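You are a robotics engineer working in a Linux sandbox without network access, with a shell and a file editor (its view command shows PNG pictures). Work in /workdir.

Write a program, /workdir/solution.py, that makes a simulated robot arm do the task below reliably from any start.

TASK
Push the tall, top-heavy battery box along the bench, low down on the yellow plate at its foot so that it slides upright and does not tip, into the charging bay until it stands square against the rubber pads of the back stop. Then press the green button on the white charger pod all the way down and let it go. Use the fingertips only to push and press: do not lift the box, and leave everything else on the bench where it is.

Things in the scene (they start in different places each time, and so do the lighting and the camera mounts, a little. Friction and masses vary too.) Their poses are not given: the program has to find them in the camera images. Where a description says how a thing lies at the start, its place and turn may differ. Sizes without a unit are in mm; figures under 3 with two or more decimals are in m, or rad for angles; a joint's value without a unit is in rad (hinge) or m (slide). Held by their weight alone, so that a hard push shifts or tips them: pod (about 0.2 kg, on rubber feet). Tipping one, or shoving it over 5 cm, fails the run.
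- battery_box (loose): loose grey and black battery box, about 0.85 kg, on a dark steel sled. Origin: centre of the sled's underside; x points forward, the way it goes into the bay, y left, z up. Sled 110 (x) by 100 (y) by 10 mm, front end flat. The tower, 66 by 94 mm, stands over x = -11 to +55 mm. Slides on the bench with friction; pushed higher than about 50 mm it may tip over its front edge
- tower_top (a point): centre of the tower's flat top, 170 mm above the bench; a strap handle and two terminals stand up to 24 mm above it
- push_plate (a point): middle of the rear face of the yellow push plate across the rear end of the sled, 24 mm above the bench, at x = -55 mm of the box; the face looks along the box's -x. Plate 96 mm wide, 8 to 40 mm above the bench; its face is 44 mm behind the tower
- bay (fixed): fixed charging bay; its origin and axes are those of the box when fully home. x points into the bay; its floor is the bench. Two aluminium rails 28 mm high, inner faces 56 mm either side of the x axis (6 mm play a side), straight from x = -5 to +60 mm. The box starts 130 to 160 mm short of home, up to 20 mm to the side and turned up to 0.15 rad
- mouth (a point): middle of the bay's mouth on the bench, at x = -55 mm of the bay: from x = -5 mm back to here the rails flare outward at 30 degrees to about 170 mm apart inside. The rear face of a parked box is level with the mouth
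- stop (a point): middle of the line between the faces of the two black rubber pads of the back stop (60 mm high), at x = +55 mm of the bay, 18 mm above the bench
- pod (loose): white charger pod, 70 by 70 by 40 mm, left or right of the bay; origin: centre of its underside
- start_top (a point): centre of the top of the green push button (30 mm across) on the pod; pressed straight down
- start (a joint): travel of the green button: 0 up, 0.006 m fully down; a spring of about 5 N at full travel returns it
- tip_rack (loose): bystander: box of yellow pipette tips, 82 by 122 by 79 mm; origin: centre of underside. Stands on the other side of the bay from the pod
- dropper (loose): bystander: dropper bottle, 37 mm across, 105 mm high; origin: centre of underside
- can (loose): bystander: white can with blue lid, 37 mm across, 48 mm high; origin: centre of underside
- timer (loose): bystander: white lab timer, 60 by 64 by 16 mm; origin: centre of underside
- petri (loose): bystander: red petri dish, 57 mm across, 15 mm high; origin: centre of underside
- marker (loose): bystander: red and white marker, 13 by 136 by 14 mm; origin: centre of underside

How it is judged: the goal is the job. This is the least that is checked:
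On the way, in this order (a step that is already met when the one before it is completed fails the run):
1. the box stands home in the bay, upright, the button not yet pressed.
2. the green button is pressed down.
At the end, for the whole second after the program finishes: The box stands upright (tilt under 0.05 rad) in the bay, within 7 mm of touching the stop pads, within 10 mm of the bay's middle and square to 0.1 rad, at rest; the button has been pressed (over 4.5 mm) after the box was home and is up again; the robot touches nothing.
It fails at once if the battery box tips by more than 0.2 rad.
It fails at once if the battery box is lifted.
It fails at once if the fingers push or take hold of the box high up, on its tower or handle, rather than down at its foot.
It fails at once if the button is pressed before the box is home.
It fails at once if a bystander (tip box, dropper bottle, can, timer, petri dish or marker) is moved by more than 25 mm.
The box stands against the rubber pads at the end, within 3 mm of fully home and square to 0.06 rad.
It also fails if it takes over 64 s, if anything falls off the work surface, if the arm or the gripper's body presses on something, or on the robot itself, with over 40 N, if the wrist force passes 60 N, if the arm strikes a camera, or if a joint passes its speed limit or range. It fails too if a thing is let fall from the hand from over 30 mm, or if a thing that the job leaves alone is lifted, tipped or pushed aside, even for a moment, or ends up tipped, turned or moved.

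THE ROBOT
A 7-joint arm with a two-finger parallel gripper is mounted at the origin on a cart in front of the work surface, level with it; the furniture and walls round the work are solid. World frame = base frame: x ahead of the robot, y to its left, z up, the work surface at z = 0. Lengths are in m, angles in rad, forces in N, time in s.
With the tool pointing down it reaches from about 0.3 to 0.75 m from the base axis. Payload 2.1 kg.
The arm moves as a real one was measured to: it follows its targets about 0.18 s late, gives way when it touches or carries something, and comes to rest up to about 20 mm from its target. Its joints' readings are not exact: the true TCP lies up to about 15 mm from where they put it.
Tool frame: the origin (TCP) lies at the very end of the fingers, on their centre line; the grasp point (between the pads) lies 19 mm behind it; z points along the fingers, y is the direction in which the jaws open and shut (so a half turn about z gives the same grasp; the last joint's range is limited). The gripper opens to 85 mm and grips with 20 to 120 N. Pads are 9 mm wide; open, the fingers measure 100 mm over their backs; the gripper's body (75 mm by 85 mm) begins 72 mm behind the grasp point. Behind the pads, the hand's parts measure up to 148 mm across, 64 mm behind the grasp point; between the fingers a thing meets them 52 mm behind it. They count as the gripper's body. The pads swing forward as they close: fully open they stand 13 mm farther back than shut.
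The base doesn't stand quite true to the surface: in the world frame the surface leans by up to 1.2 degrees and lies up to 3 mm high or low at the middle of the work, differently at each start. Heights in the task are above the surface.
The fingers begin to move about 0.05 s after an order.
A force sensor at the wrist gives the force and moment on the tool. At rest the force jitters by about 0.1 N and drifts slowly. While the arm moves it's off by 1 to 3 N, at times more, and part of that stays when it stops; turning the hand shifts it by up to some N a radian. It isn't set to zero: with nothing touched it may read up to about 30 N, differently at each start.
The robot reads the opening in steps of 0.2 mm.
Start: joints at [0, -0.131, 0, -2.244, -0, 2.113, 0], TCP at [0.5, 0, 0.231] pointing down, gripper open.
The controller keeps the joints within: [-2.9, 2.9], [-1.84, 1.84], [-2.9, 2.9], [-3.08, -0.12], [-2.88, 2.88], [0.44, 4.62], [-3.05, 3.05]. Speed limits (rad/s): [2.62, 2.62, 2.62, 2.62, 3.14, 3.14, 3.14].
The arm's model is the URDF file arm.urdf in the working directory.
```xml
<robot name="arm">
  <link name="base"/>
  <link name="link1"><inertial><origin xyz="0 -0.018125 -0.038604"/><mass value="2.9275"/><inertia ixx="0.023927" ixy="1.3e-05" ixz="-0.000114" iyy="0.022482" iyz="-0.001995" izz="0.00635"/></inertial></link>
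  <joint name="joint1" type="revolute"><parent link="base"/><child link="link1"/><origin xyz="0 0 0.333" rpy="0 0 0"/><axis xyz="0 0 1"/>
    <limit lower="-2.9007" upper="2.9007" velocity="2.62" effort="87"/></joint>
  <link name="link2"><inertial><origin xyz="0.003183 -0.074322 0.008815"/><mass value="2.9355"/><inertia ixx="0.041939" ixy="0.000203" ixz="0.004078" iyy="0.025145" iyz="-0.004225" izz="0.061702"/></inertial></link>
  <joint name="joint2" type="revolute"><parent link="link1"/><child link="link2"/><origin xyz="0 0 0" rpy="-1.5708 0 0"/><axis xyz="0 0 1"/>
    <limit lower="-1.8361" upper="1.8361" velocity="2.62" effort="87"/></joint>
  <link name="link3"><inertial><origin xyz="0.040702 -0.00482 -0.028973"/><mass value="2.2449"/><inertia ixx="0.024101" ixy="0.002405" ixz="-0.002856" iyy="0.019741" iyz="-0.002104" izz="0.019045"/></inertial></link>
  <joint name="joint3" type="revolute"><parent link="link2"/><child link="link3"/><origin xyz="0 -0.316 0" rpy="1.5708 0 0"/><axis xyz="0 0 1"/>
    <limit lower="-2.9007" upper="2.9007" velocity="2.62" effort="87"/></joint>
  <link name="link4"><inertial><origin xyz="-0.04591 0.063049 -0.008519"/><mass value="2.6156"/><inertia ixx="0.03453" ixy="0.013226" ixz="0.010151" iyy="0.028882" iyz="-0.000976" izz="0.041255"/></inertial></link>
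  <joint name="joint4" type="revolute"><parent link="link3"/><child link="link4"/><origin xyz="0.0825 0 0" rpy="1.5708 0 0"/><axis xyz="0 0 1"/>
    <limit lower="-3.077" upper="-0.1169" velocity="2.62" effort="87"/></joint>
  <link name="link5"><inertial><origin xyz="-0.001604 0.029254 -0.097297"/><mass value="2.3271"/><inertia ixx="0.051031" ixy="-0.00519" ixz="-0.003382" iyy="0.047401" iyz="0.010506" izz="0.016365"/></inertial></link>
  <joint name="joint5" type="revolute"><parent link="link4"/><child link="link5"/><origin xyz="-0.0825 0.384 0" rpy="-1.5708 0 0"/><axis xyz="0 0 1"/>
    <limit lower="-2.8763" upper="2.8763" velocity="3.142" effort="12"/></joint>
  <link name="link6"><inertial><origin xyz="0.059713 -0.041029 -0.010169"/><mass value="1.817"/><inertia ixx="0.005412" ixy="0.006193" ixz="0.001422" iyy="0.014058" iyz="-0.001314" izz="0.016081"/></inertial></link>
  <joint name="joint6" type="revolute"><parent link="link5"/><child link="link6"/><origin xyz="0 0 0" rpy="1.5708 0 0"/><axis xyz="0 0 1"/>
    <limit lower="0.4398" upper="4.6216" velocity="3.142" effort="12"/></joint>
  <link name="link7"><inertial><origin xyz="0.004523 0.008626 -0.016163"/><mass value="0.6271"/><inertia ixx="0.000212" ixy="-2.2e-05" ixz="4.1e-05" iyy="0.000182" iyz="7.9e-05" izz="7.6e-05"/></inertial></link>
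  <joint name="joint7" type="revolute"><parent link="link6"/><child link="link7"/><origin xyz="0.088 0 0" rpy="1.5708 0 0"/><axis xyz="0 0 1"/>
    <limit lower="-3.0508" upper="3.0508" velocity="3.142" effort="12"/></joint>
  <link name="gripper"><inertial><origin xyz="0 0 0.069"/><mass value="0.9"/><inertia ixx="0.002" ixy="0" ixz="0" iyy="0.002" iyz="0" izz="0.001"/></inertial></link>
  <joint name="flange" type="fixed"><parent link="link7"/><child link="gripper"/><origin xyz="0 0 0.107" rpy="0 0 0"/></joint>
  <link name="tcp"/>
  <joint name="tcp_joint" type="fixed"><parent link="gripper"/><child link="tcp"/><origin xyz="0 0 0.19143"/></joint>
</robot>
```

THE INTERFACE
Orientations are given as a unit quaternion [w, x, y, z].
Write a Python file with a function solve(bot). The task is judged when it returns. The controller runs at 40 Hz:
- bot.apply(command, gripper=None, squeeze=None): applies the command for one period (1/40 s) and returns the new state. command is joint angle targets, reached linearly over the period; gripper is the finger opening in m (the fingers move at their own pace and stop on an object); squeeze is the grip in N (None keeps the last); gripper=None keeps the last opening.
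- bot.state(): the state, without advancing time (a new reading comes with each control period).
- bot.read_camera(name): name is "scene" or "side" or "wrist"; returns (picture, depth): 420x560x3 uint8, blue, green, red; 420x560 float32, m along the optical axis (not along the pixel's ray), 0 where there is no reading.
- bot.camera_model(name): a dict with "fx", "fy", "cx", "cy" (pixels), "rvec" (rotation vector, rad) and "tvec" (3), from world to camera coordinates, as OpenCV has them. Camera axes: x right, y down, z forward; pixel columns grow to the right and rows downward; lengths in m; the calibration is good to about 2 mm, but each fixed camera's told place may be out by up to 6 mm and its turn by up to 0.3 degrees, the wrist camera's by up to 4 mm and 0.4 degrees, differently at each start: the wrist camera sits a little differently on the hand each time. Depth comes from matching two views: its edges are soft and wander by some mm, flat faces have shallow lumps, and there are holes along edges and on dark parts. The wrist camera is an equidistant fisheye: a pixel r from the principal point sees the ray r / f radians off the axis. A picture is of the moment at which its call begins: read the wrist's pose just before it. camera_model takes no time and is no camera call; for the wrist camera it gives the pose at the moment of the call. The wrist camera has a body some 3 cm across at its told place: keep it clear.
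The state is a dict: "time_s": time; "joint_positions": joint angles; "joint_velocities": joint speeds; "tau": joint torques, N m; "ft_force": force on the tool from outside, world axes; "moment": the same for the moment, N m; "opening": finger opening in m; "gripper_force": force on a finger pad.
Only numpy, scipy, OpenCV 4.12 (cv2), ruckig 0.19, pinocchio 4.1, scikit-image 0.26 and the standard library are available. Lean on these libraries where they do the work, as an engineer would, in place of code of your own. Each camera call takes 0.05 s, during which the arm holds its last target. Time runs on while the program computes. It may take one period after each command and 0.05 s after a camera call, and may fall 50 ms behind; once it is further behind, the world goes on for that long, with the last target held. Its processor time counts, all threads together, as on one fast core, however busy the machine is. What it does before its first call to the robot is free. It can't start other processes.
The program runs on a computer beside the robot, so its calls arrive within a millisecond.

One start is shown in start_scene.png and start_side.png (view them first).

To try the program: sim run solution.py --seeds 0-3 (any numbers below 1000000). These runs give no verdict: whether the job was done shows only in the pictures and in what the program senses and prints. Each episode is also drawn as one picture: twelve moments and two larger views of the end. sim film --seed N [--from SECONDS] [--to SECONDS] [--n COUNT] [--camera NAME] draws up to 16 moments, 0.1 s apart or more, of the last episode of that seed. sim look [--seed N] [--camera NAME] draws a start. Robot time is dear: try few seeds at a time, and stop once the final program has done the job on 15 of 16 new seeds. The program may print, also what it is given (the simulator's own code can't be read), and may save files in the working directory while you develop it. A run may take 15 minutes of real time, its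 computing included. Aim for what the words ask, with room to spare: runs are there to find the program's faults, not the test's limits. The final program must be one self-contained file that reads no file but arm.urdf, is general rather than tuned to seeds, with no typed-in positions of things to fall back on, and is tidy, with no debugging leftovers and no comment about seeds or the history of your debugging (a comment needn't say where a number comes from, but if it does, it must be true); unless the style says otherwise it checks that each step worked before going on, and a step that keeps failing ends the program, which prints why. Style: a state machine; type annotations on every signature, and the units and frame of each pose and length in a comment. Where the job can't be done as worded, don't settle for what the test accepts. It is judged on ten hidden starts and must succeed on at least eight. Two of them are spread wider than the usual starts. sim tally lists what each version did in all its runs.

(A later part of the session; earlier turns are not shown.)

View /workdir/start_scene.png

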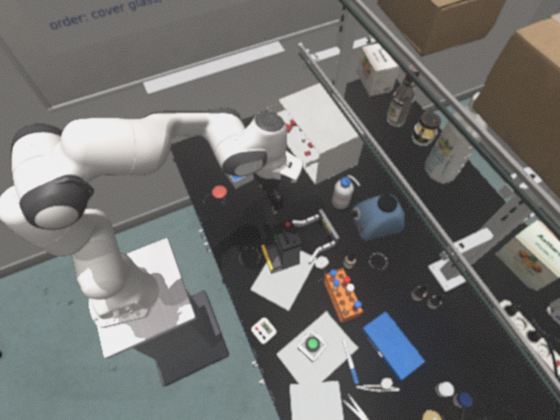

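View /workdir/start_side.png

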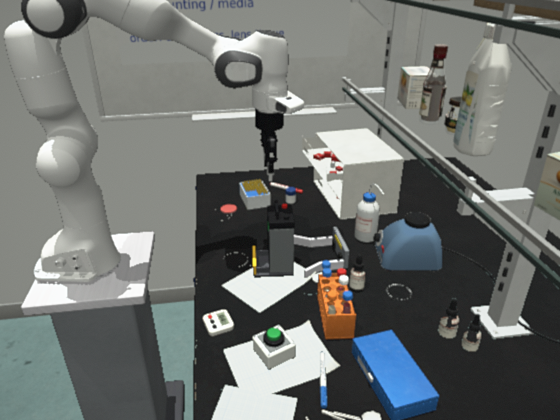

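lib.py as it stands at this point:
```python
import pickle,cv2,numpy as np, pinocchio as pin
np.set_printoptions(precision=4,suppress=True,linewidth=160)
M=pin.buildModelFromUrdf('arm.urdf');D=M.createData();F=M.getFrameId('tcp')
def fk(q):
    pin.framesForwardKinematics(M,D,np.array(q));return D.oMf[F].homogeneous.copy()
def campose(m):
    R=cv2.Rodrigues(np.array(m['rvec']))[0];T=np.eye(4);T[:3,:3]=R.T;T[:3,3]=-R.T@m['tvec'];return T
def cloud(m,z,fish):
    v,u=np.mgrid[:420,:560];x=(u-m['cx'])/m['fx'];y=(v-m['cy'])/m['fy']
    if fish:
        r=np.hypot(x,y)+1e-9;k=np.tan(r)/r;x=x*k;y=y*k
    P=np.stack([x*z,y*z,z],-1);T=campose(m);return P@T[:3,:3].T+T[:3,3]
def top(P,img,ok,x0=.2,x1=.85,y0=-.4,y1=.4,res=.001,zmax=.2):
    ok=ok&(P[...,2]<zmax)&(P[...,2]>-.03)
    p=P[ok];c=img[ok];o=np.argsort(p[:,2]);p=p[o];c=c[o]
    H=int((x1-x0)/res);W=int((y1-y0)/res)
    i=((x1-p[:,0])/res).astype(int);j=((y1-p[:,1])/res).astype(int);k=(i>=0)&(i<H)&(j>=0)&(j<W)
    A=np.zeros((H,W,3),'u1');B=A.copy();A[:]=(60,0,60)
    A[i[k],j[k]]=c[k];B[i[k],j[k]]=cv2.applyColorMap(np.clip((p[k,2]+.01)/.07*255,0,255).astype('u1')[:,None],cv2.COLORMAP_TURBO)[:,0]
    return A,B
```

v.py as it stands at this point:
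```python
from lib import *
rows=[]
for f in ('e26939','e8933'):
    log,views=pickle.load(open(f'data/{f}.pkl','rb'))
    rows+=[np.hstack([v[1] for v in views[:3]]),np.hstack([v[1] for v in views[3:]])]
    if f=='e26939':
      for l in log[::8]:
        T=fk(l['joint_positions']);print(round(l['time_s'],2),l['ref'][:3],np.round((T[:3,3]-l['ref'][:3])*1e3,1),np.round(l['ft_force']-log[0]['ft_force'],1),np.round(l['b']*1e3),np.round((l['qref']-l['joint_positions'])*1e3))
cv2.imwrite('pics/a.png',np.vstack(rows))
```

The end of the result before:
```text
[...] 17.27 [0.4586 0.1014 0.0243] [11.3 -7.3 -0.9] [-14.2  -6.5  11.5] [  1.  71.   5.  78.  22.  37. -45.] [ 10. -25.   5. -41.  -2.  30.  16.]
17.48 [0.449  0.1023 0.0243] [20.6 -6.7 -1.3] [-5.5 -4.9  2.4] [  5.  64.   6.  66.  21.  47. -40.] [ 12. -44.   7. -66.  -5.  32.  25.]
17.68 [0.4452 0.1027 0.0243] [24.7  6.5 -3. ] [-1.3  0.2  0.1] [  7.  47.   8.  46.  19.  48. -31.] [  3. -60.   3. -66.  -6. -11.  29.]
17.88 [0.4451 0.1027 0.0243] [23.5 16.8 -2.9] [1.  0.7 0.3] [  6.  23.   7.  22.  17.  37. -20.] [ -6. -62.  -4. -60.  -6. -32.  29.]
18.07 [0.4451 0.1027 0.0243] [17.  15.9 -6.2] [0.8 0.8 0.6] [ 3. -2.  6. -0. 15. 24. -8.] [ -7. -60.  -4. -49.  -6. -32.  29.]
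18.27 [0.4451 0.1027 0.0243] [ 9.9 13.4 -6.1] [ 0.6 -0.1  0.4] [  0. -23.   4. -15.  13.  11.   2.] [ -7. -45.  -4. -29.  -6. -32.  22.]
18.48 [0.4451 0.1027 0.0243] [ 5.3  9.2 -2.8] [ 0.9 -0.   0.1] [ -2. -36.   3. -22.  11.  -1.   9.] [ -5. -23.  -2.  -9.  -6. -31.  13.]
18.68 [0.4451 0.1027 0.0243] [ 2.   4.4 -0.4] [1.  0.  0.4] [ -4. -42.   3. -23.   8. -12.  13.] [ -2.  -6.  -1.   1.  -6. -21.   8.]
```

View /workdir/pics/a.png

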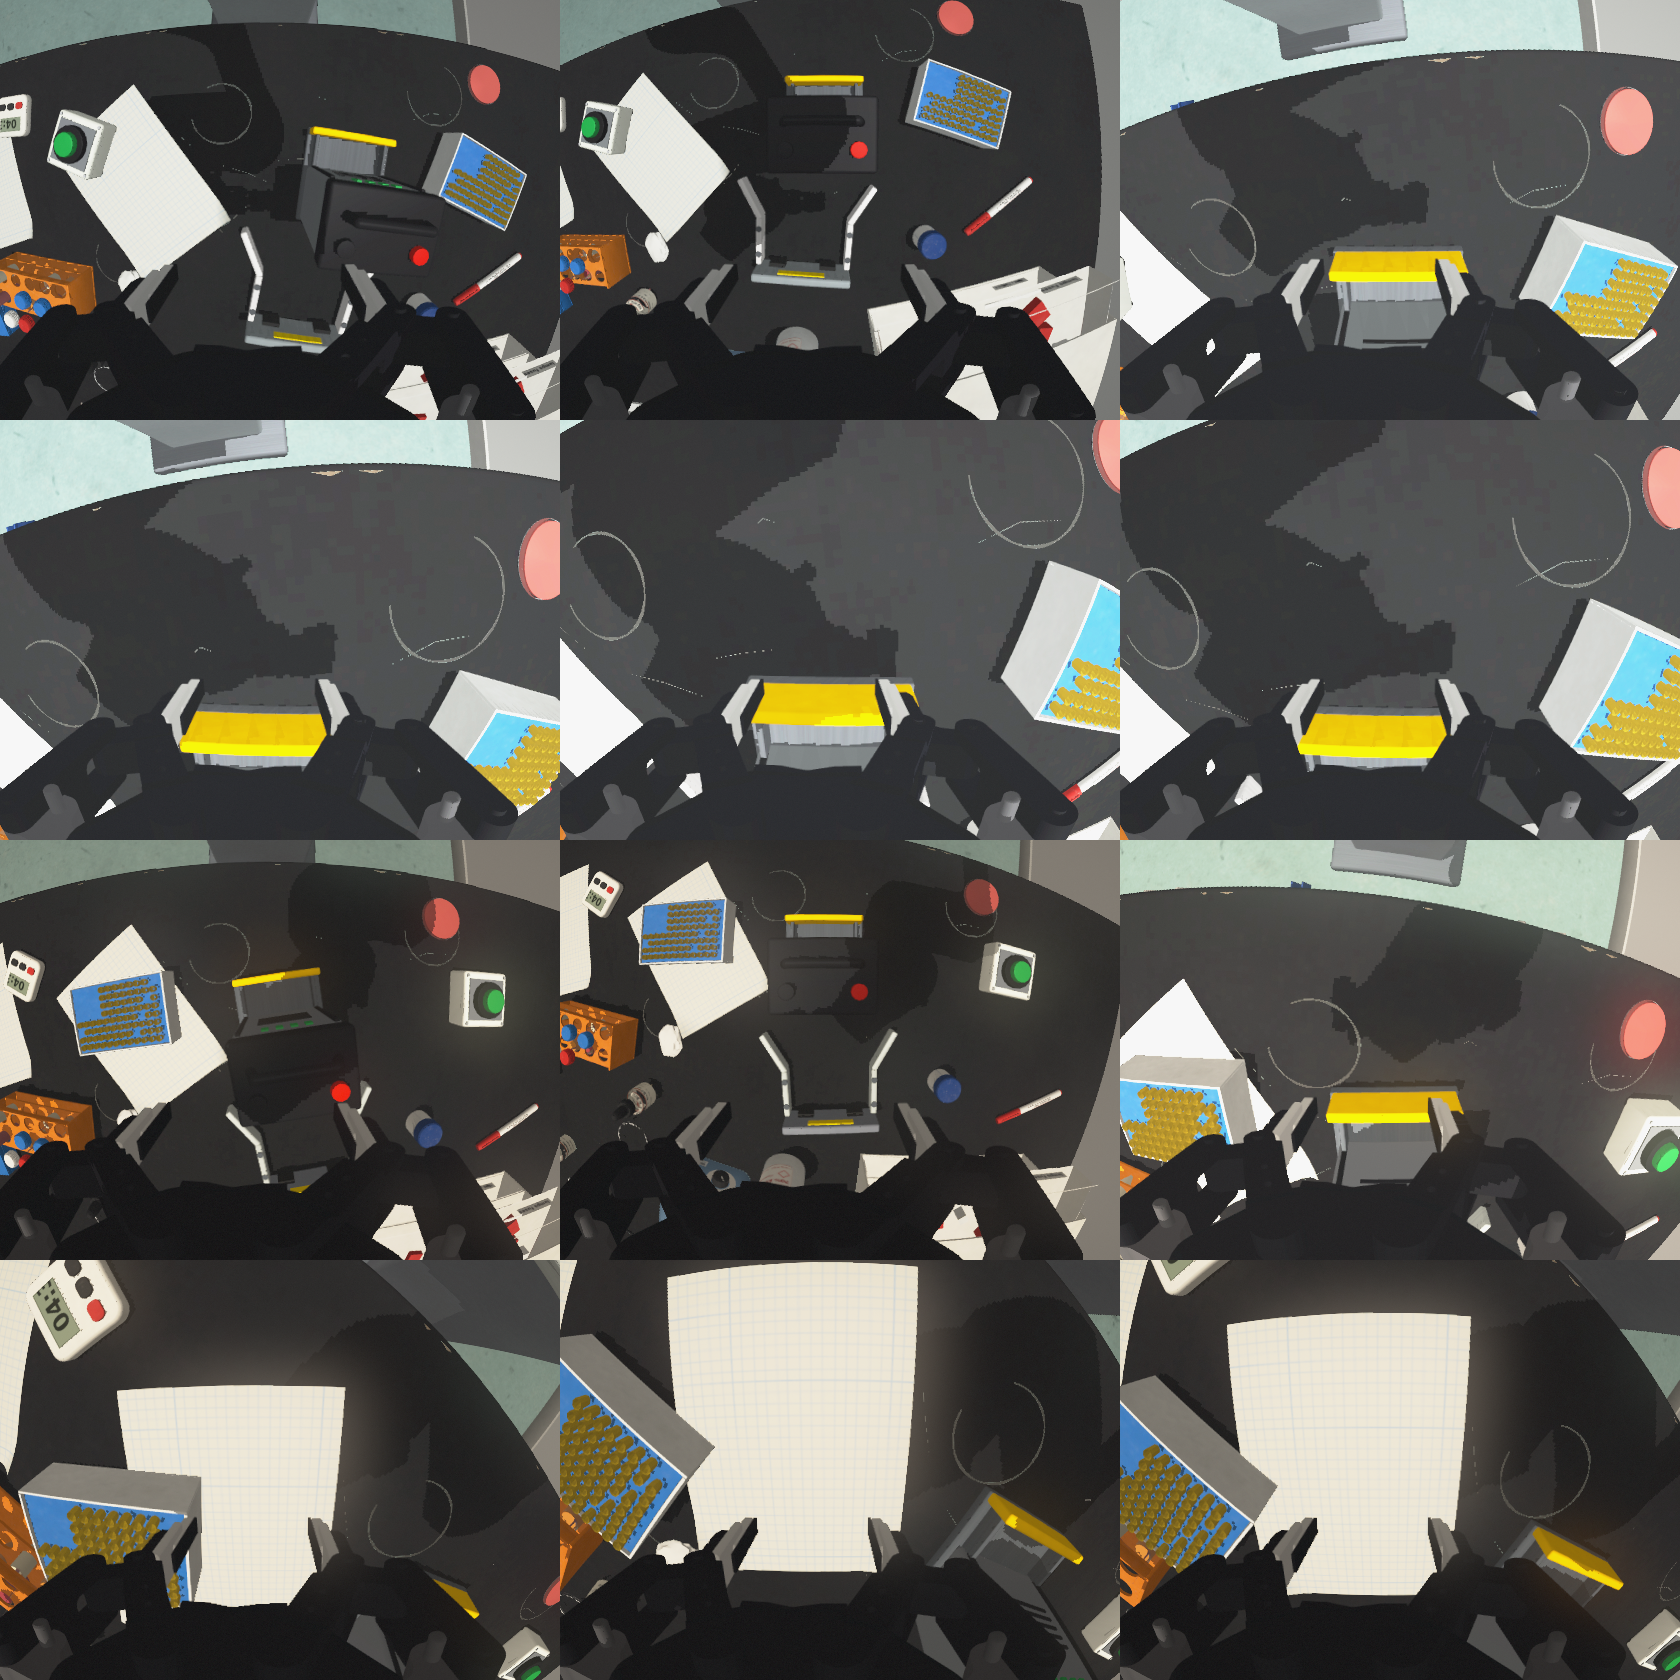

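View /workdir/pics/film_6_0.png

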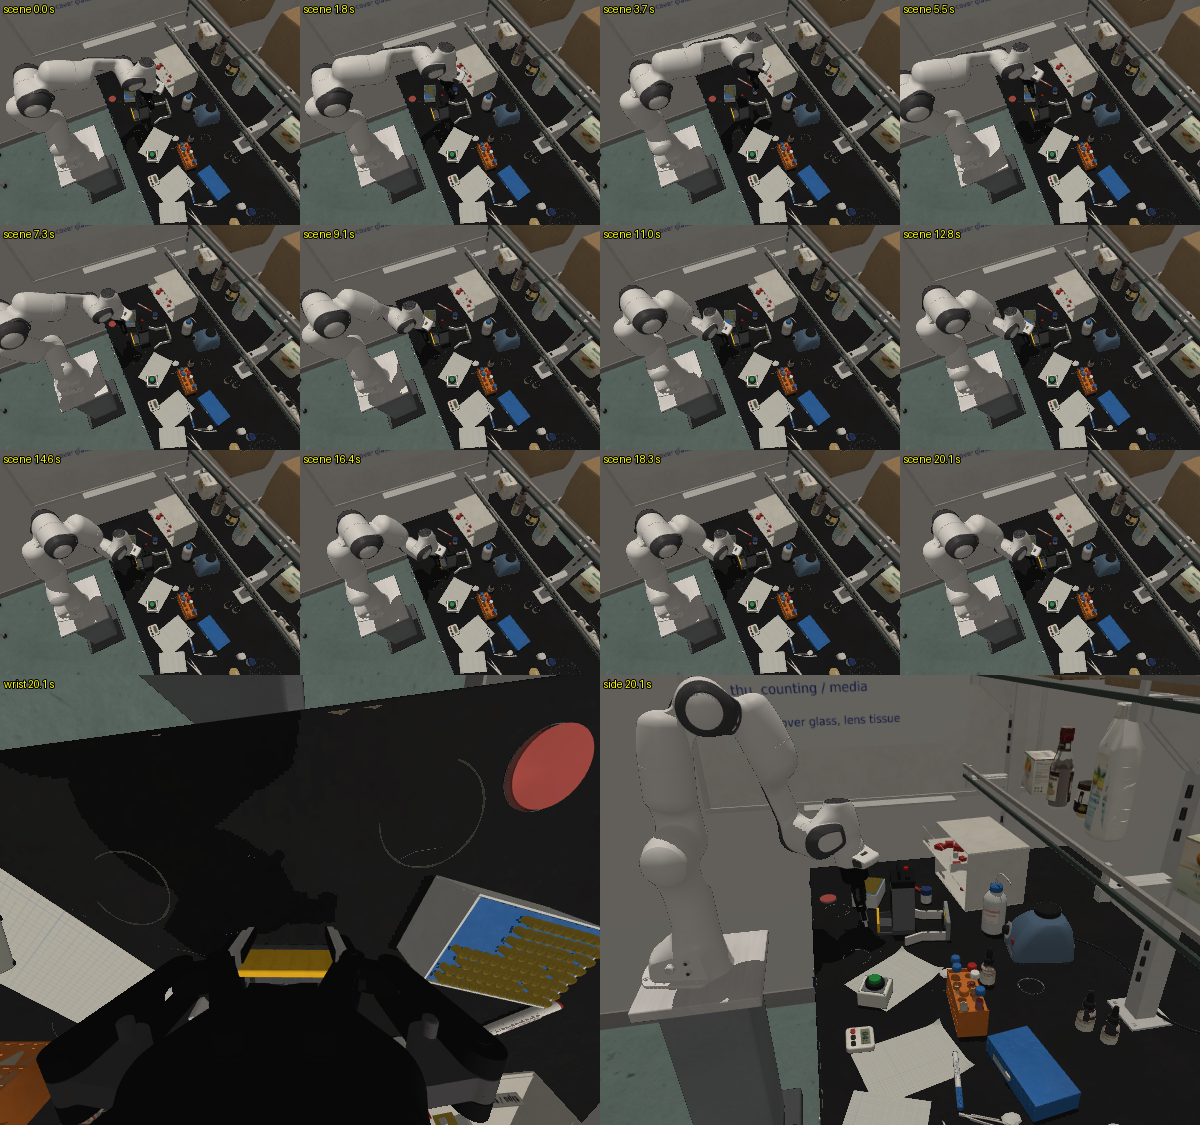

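```bash
cd /workdir; cat > v.py <<'E'
from lib import *
for f in ('e26939','e8933'):
    log,views=pickle.load(open(f'data/{f}.pkl','rb'))
    log=log[:540 if f=='e26939' else 370]
    q=np.array([l['joint_positions'] for l in log]);v=np.array([l['joint_velocities'] for l in log])
    b=np.array([l['b'] for l in log]);c=np.array([l['qref'] for l in log]);c[1:]+=b[:-1]
    a=np.gradient(v,.025,axis=0)
    for j in range(7):
        best=[]
        for d in range(5):
            e=np.roll(c[:,j],d)-q[:,j];k=(abs(v[:,j])>.012);k[:6]=0
            if k.sum()<10: continue
            A=np.c_[v[:,j],np.sign(v[:,j]),a[:,j],np.ones(len(e))][k];x=np.linalg.lstsq(A,e[k])[0];best.append((np.std(A@x-e[k]),d,x,k.sum()))
        print(j,[ (round(b[0]*1e3,2)) for b in best],min(best,key=lambda b:b[0])[1:] if best else '', best[0][2] if best else '')
    # stiffness
    tau=np.array([l['tau'] for l in log]);g=np.array([pin.computeGeneralizedGravity(M,D,x).copy() for x in q])
    for j in range(7):
        A=np.c_[c[:,j]-q[:,j],v[:,j],np.ones(len(q))];x=np.linalg.lstsq(A,(tau-g)[:,j])[0];print('tau',j,x,np.std(A@x-(tau-g)[:,j]))
E
python3 v.py
cat > v2.py <<'E'
from lib import *
rows=[]
for f in ('e26939','e8933'):
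    log,views=pickle.load(open(f'data/{f}.pkl','rb'))
    r=[]
    for i in (1,2):
        m,p,z,s=views[i];P=cloud(m,z,True);k=(z>0)&(abs(P[...,2])<.02)&(P[...,0]>.3)
        for t in (.02,.008,.004,.003):
            A=np.c_[P[k][:,:2]-[.5,0],np.ones(k.sum())];x=np.linalg.lstsq(A,P[k][:,2])[0];h=P[...,2]-(P[...,:2]-[.5,0])@x[:2]-x[2];k=(z>0)&(abs(h)<t)
        print(x,h[k].std())
        H=cv2.applyColorMap(np.clip((h+.01)/.06*255,0,255).astype('u1'),cv2.COLORMAP_TURBO);H[z==0]=0
        sl=np.s_[50:320,160:370] if i==1 else np.s_[150:420,170:380]
        r+=[cv2.resize(a[sl],None,fx=2.2,fy=2.2,interpolation=0) for a in (p,H)]
    rows.append(np.hstack(r))
cv2.imwrite('pics/a.png',np.vstack(rows))
E
python3 v2.py
```

View /workdir/pics/a.png

```text
0 [np.float64(1.6), np.float64(1.54), np.float64(1.5), np.float64(1.49), np.float64(1.49)] (3, array([ 0.1055,  0.0099,  0.0035, -0.0088]), np.int64(179)) [ 0.164   0.0107  0.0131 -0.009 ]
1 [np.float64(10.77), np.float64(10.33), np.float64(9.98), np.float64(9.71), np.float64(9.51)] (4, array([ 0.1395,  0.0115,  0.0075, -0.0109]), np.int64(257)) [ 0.2255  0.0139  0.0238 -0.011 ]
2 [np.float64(5.6), np.float64(5.58), np.float64(5.56), np.float64(5.54), np.float64(5.52)] (4, array([ 0.1007,  0.0044, -0.0034,  0.0022]), np.int64(214)) [0.1902 0.0048 0.0081 0.0025]
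3 [np.float64(12.76), np.float64(12.24), np.float64(11.86), np.float64(11.6), np.float64(11.44)] (4, array([0.1642, 0.0083, 0.0071, 0.0088]), np.int64(276)) [0.2551 0.0092 0.0231 0.0085]
4 [np.float64(1.71), np.float64(1.44), np.float64(1.3), np.float64(1.25), np.float64(1.26)] (3, array([ 0.0835,  0.0209,  0.0006, -0.0066]), np.int64(137)) [ 0.1522  0.0213  0.009  -0.0071]
5 [np.float64(5.2), np.float64(5.14), np.float64(5.17), np.float64(5.24), np.float64(5.32)] (1, array([ 0.141 ,  0.0248,  0.0124, -0.006 ]), np.int64(235)) [ 0.1628  0.0248  0.0159 -0.0055]
6 [np.float64(4.94), np.float64(4.8), np.float64(4.7), np.float64(4.64), np.float64(4.6)] (4, array([0.0719, 0.013 , 0.0007, 0.013 ]), np.int64(221)) [0.1638 0.0134 0.0115 0.0134]
tau 0 [ 65.3813 -10.8981  -0.0625] 0.2868320495083594
tau 1 [48.8457 -9.1703 -0.8753] 0.6940953912738422
tau 2 [43.2825 -3.4281 -0.3187] 0.2927747196655429
tau 3 [25.6471 -4.2492  0.8115] 0.6871373936501668
tau 4 [35.9662 -5.4079  0.1467] 0.14515611797245298
tau 5 [18.4847 -2.8299  0.1291] 0.2484885348368801
tau 6 [12.5588 -1.8044  0.1251] 0.08248169461788274
0 [np.float64(6.19), np.float64(6.18), np.float64(6.16), np.float64(6.13), np.float64(6.09)] (4, array([ 0.0463,  0.0077,  0.0054, -0.0015]), np.int64(87)) [ 0.1202  0.0082  0.0141 -0.0015]
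1 [np.float64(10.76), np.float64(10.29), np.float64(9.92), np.float64(9.64), np.float64(9.42)] (4, array([ 0.1421,  0.0099,  0.0097, -0.0113]), np.int64(215)) [ 0.2301  0.0117  0.026  -0.0115]
2 [np.float64(4.36), np.float64(4.38), np.float64(4.4), np.float64(4.41), np.float64(4.42)] (0, array([-0.0523,  0.0098,  0.0081, -0.002 ]), np.int64(97)) [-0.0523  0.0098  0.0081 -0.002 ]
3 [np.float64(14.39), np.float64(13.86), np.float64(13.45), np.float64(13.15), np.float64(12.94)] (4, array([0.1645, 0.008 , 0.0072, 0.0102]), np.int64(215)) [0.2512 0.0104 0.0234 0.0092]
4 [np.float64(0.91), np.float64(0.87), np.float64(0.86), np.float64(0.85), np.float64(0.84)] (4, array([ 0.1518,  0.0097, -0.0136,  0.0097]), np.int64(68)) [ 0.2696  0.0096 -0.0034  0.0096]
5 [np.float64(4.02), np.float64(4.18), np.float64(4.38), np.float64(4.56), np.float64(4.71)] (0, array([ 0.1593,  0.0271,  0.0143, -0.0052]), np.int64(174)) [ 0.1593  0.0271  0.0143 -0.0052]
6 [np.float64(4.67), np.float64(4.67), np.float64(4.69), np.float64(4.7), np.float64(4.73)] (0, array([ 0.0662,  0.0182,  0.0092, -0.0182]), np.int64(137)) [ 0.0662  0.0182  0.0092 -0.0182]
tau 0 [50.2922  5.0088 -0.0763] 0.31891203229041554
tau 1 [47.4715 -9.0603 -0.5672] 0.7715379222201203
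tau 2 [53.227  10.3216 -0.0128] 0.34959535955506654
tau 3 [21.5042 -3.209   1.0577] 0.6568965908150065
tau 4 [35.6526 -4.3893 -0.0652] 0.08526763543237427
tau 5 [17.8385 -2.6678  0.1401] 0.26383679828493
tau 6 [12.2925 -1.2448 -0.0993] 0.09050271848476242
[ 0.0156 -0.0167  0.0079] 0.0009136180751026984
[ 0.0141 -0.0012  0.0087] 0.0007087707198405998
[-0.0008 -0.0254  0.0032] 0.0009198843880817008
[-0.0009 -0.0127  0.0048] 0.0007220235812155554
```

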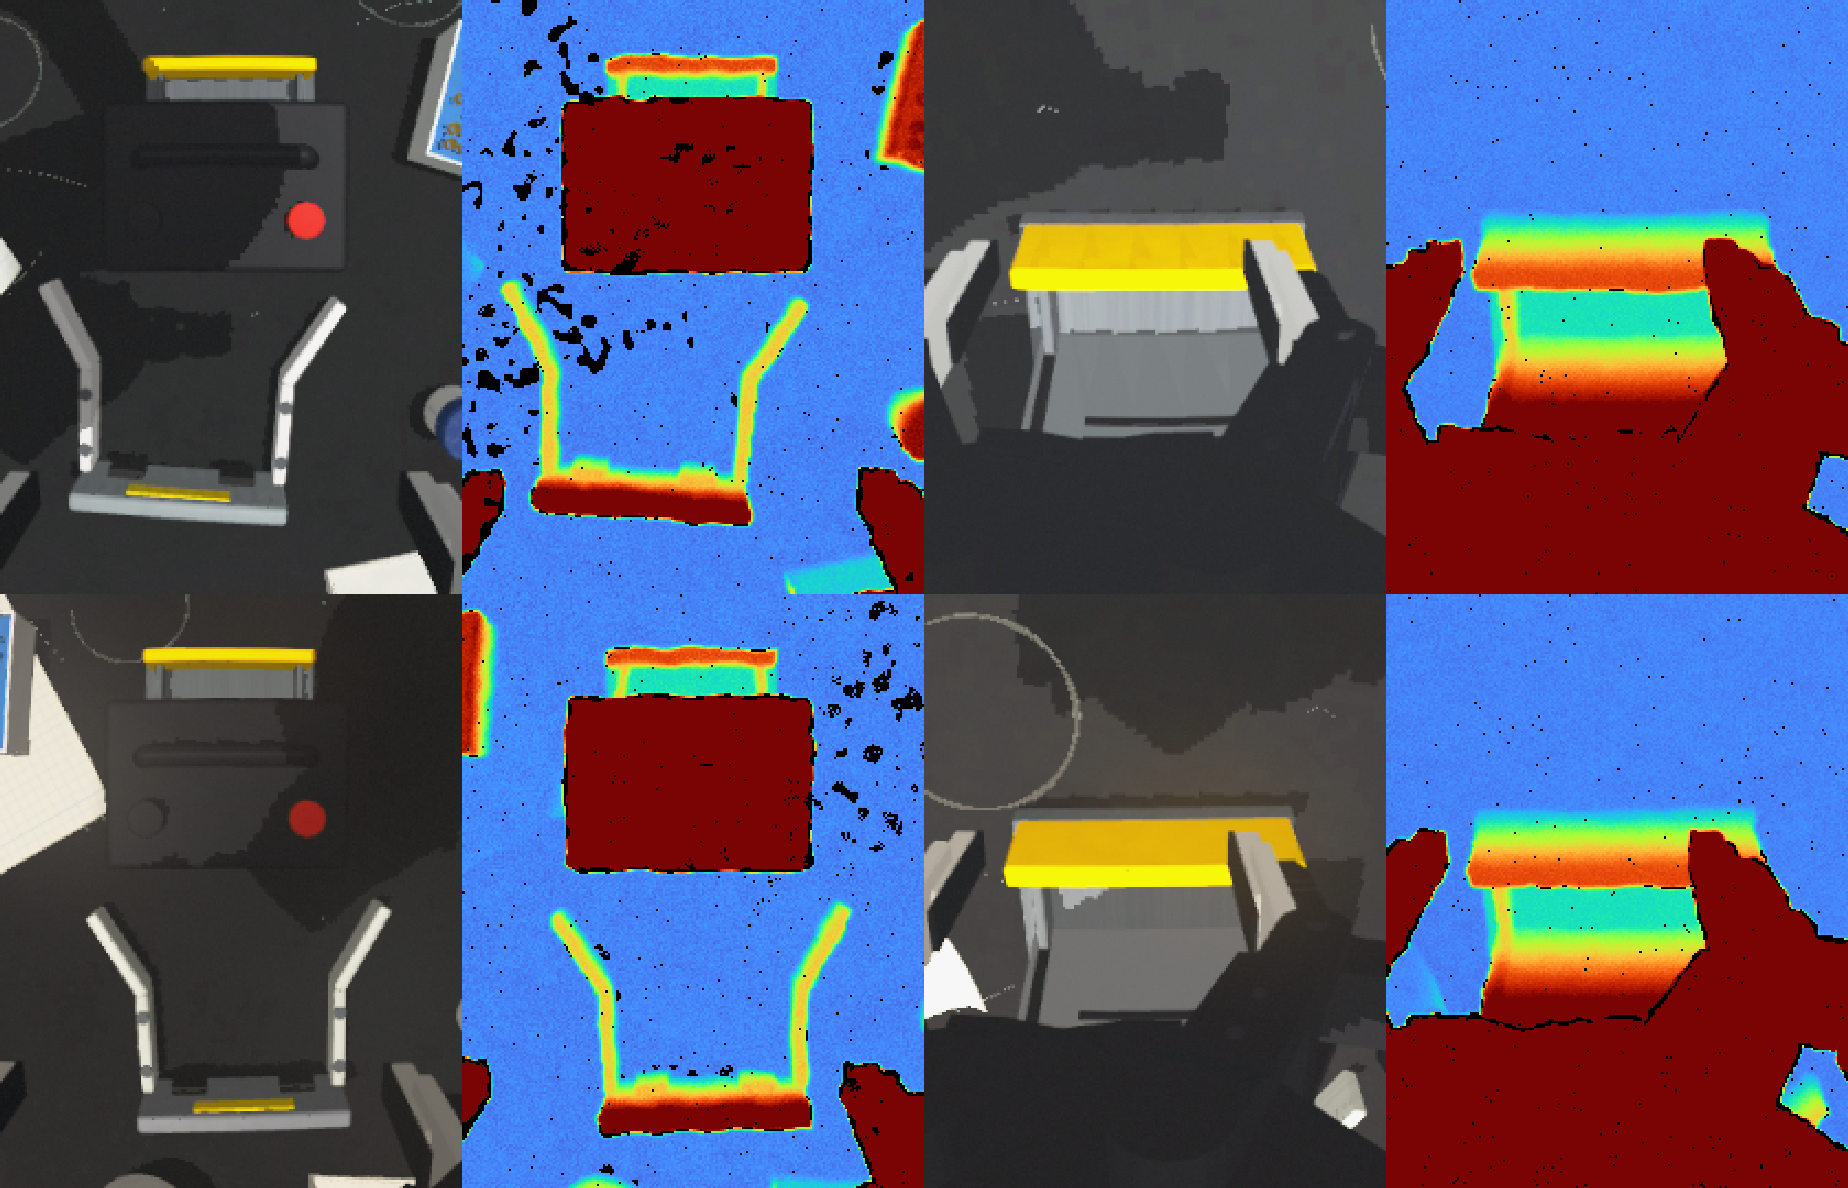

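```bash
cd /workdir; cat > exp2.py <<'E'
import numpy as np, pickle, cv2, pinocchio as pin
from scipy.spatial.transform import Rotation as Ro
np.set_printoptions(precision=2,suppress=True,linewidth=160)
M=pin.buildModelFromUrdf('arm.urdf');D=M.createData();F=M.getFrameId('tcp')
def fk(q):
    pin.framesForwardKinematics(M,D,np.array(q));return D.oMf[F].homogeneous.copy()
def pose(p):
    T=np.eye(4);T[:3,:3]=Ro.from_euler('ZY',[p[3],-p[4]]).as_matrix()@np.diag([1,-1,-1]);T[:3,3]=p[:3];return T
def ik(T,q):
    q=q.copy()
    for i in range(3):
        C=fk(q);e=np.r_[T[:3,3]-C[:3,3],pin.log3(T[:3,:3]@C[:3,:3].T)]
        J=pin.computeFrameJacobian(M,D,q,F,pin.LOCAL_WORLD_ALIGNED);q+=np.linalg.pinv(J)@e
    return q
def solve(bot):
    s=bot.state();S=dict(q=s['joint_positions'].copy(),b=np.zeros(7),s=s);S['p']=np.r_[fk(S['q'])[:3,3],0,0]
    log=[];FR=np.array([.01,.012,.008,.01,.018,.024,.015])
    def step(p,G):
        kp,kd,ki,ff=G
        q0=S['q'];S['p']=p;S['q']=ik(pose(p),q0);v=(S['q']-q0)*40;s=S['s'];e=q0-s['joint_positions']
        S['b']=np.clip(S['b']+ki*.025*e,-.06,.06)
        c=S['q']+.17*v+kp*e+kd*(v-s['joint_velocities'])+S['b']+ff*FR*np.tanh(v/.01)
        s=S['s']=bot.apply(c)
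        T=fk(s['joint_positions']);R=pose(p)
        log.append(dict(s,ref=p,cmd=c,err=np.r_[T[:3,3]-R[:3,3],pin.log3(T[:3,:3]@R[:3,:3].T)]*1e3))
    def move(p,T,hold,G):
        a=S['p'];p=np.array(p,float);n=len(log)
        for t in np.linspace(0,1,int(T*40)+1)[1:]:step(a+(p-a)*(t**3*(10-15*t+6*t*t)),G)
        for i in range(int(hold*40)):step(p,G)
        E=np.array([l['err'] for l in log[n:]]);print(G,'max',abs(E).max(0),'rms',np.sqrt((E**2).mean(0)),'end',E[-1],'v',abs(log[-1]['joint_velocities']).max().round(3))
    move([.4,0,.28,0,.15],1.5,.5,(1,0,2,0))
    for G in ((1,0,3,1),(2,.1,5,0),(2,.1,5,.7),(3,.15,8,.7),(3,.25,8,.7),(2,0,5,.7)):
        move([.52,.02,.28,.15,.15],4,.5,G)
        move([.4,0,.28,0,.15],1.2,.8,G)
    pickle.dump(log,open('data/gains.pkl','wb'))
E
sim run exp2.py --seeds 2
```

```text
seed 2: stopped at 25.32 s: joint 6 passed its speed limit (25.32 s)
  peaks (forces smoothed over 0.04 s; joint_speed as a share of its limit): {'wrist_N': 24.76, 'joint_speed': 1.11}
  printed:
    (1, 0, 2, 0) max [ 9.25  0.02  8.02  0.02 20.49  0.04] rms [ 3.67  0.01  3.07  0.01 11.53  0.02] end [-2.21  0.01 -1.82  0.   -8.57  0.02] v 0.002
    (1, 0, 3, 1) max [2.24 1.64 1.83 4.3  8.56 3.12] rms [0.85 0.68 0.84 1.76 4.29 1.31] end [-0.5  -0.64 -0.24 -1.01  2.68 -2.13] v 0.003
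    (1, 0, 3, 1) max [15.19  2.09  5.93 10.71 23.13 16.02] rms [6.49 1.05 2.11 5.35 8.91 5.6 ] end [ 1.89  1.47 -0.86  4.41 -6.13 -1.12] v 0.003
    (2, 0.1, 5, 0) max [1.92 1.46 0.91 6.04 6.24 6.3 ] rms [0.79 0.55 0.34 2.34 1.62 1.77] end [ 0.39 -0.06  0.03  0.03 -0.43  0.03] v 0.002
    (2, 0.1, 5, 0) max [12.07  2.07  4.57 11.9  11.95 18.23] rms [4.32 0.98 2.23 4.66 4.19 5.8 ] end [-0.59  0.18 -0.12  0.85 -1.55 -0.27] v 0.006
    (2, 0.1, 5, 0.7) max [1.12 1.28 0.85 5.47 3.25 6.19] rms [0.36 0.45 0.41 2.19 1.64 1.78] end [-0.21 -0.26  0.03 -0.43  1.14 -0.93] v 0.002
    (2, 0.1, 5, 0.7) max [10.58  1.96  4.29  8.38  9.27 12.27] rms [3.82 0.68 1.78 3.51 5.02 4.46] end [ 0.    0.66 -0.35  2.12 -3.79 -2.38] v 0.021
seed 2 drawn, picture: /workdir/pics/film_7_2.png
1 run
```

```bash
cd /workdir; ls data; cat > exp2b.py <<'E'
s=open('exp2.py').read()
a=s.index("    for G in ((1,0,3,1)")
s=s[:a]+'''    W=np.array([1,1,1,1,.3,.3,.3])
    for G in ((1.5,.06*W,4,.7),(2,.1*W,5,.7),(1.5,0,4,.7)):
        move([.52,.02,.28,.15,.15],4,.5,G)
        move([.4,0,.28,0,.15],1.2,.8,G)
    pickle.dump(log,open('data/gains.pkl','wb'))
'''
open('exp3.py','w').write(s)
E
python3 exp2b.py; sim run exp3.py --seeds 2
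cat > v.py <<'E'
from lib import *
log=pickle.load(open('data/gains.pkl','rb'))
q=np.array([l['joint_positions'] for l in log]);v=np.array([l['joint_velocities'] for l in log]);c=np.array([l['cmd'] for l in log])
tau=np.array([l['tau'] for l in log]);g=np.array([pin.computeGeneralizedGravity(M,D,x).copy() for x in q])
for j in range(7):
    A=np.c_[np.array([np.roll(c[:,j],d)-q[:,j] for d in range(5)]).T,v[:,j],np.ones(len(q))][10:];x=np.linalg.lstsq(A,(tau-g)[10:,j])[0];print(j,x)
img=np.full((1400,1700,3),255,'u1')
for j in range(7):
    cv2.polylines(img,[np.c_[np.arange(len(v))*2,100+200*j-np.clip(v[:,j]*400,-99,99)].astype('i4')],0,(0,0,0))
cv2.imwrite('pics/a.png',img)
E
python3 v.py
```

View /workdir/pics/a.png

```text
e26939.pkl
e8933.pkl
s0.pkl
s1.pkl
s2.pkl
s3.pkl
seed 2: ran (22.8 s)
  peaks (forces smoothed over 0.04 s; joint_speed as a share of its limit): {'wrist_N': 1.86, 'joint_speed': 0.36}
  printed:
    (1, 0, 2, 0) max [ 9.25  0.02  8.02  0.02 20.49  0.04] rms [ 3.67  0.01  3.07  0.01 11.53  0.02] end [-2.21  0.01 -1.82  0.   -8.57  0.02] v 0.002
    (1.5, array([0.06, 0.06, 0.06, 0.06, 0.02, 0.02, 0.02]), 4, 0.7) max [2.28 0.86 1.83 3.89 8.56 3.66] rms [0.66 0.38 0.57 1.41 2.73 1.23] end [-0.09 -0.32 -0.03 -0.47  1.08 -1.42] v 0.003
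    (1.5, array([0.06, 0.06, 0.06, 0.06, 0.02, 0.02, 0.02]), 4, 0.7) max [12.63  2.13  4.02 11.01 10.31 16.92] rms [4.73 0.85 1.4  4.86 4.08 5.32] end [-0.38  0.49  0.09  1.07 -3.25  2.  ] v 0.009
    (2, array([0.1 , 0.1 , 0.1 , 0.1 , 0.03, 0.03, 0.03]), 5, 0.7) max [0.75 0.99 0.84 5.33 3.96 7.47] rms [0.31 0.47 0.39 2.01 1.83 2.04] end [-0.23 -0.26 -0.03 -0.47  1.07 -1.31] v 0.003
    (2, array([0.1 , 0.1 , 0.1 , 0.1 , 0.03, 0.03, 0.03]), 5, 0.7) max [10.84  1.82  3.95  9.71 16.62 15.31] rms [4.1  0.59 1.65 3.8  5.19 4.62] end [-0.23  0.13  0.57  0.82 -1.27 -0.43] v 0.007
    (1.5, 0, 4, 0.7) max [0.96 1.24 1.17 5.68 6.03 3.91] rms [0.34 0.62 0.51 2.38 2.18 1.25] end [ 0.18 -0.56  0.   -0.44  0.7  -2.06] v 0.002
    (1.5, 0, 4, 0.7) max [13.92  1.47  6.66 10.86 19.92 19.01] rms [5.25 0.64 3.1  4.17 8.5  5.74] end [ 0.1   0.17 -0.54  1.7  -1.07  0.54] v 0.01
seed 2 drawn, picture: /workdir/pics/film_8_2.png
1 run
0 [  98.6477 -153.0154   41.2364  215.2129 -163.1278   -2.1419   -0.1999]
1 [ -38.161    12.4603   23.7008  193.6558 -131.2294  -10.9496   -1.1738]
2 [-250.3342  263.2739   35.3427  -45.7173   56.46    -14.3688   -0.3881]
3 [ -71.4913  120.015    32.759  -102.3541   56.8026   -4.948     1.1433]
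4 [-61.5476  99.9789  14.6274 -63.7646  54.136   -3.8189  -0.0485]
5 [ 103.8168 -140.6652   45.0846    0.7848    7.0005    4.5135    0.3099]
6 [ 22.0944 -31.2816   1.2618  50.2503 -25.9577  -1.8242  -0.031 ]
```

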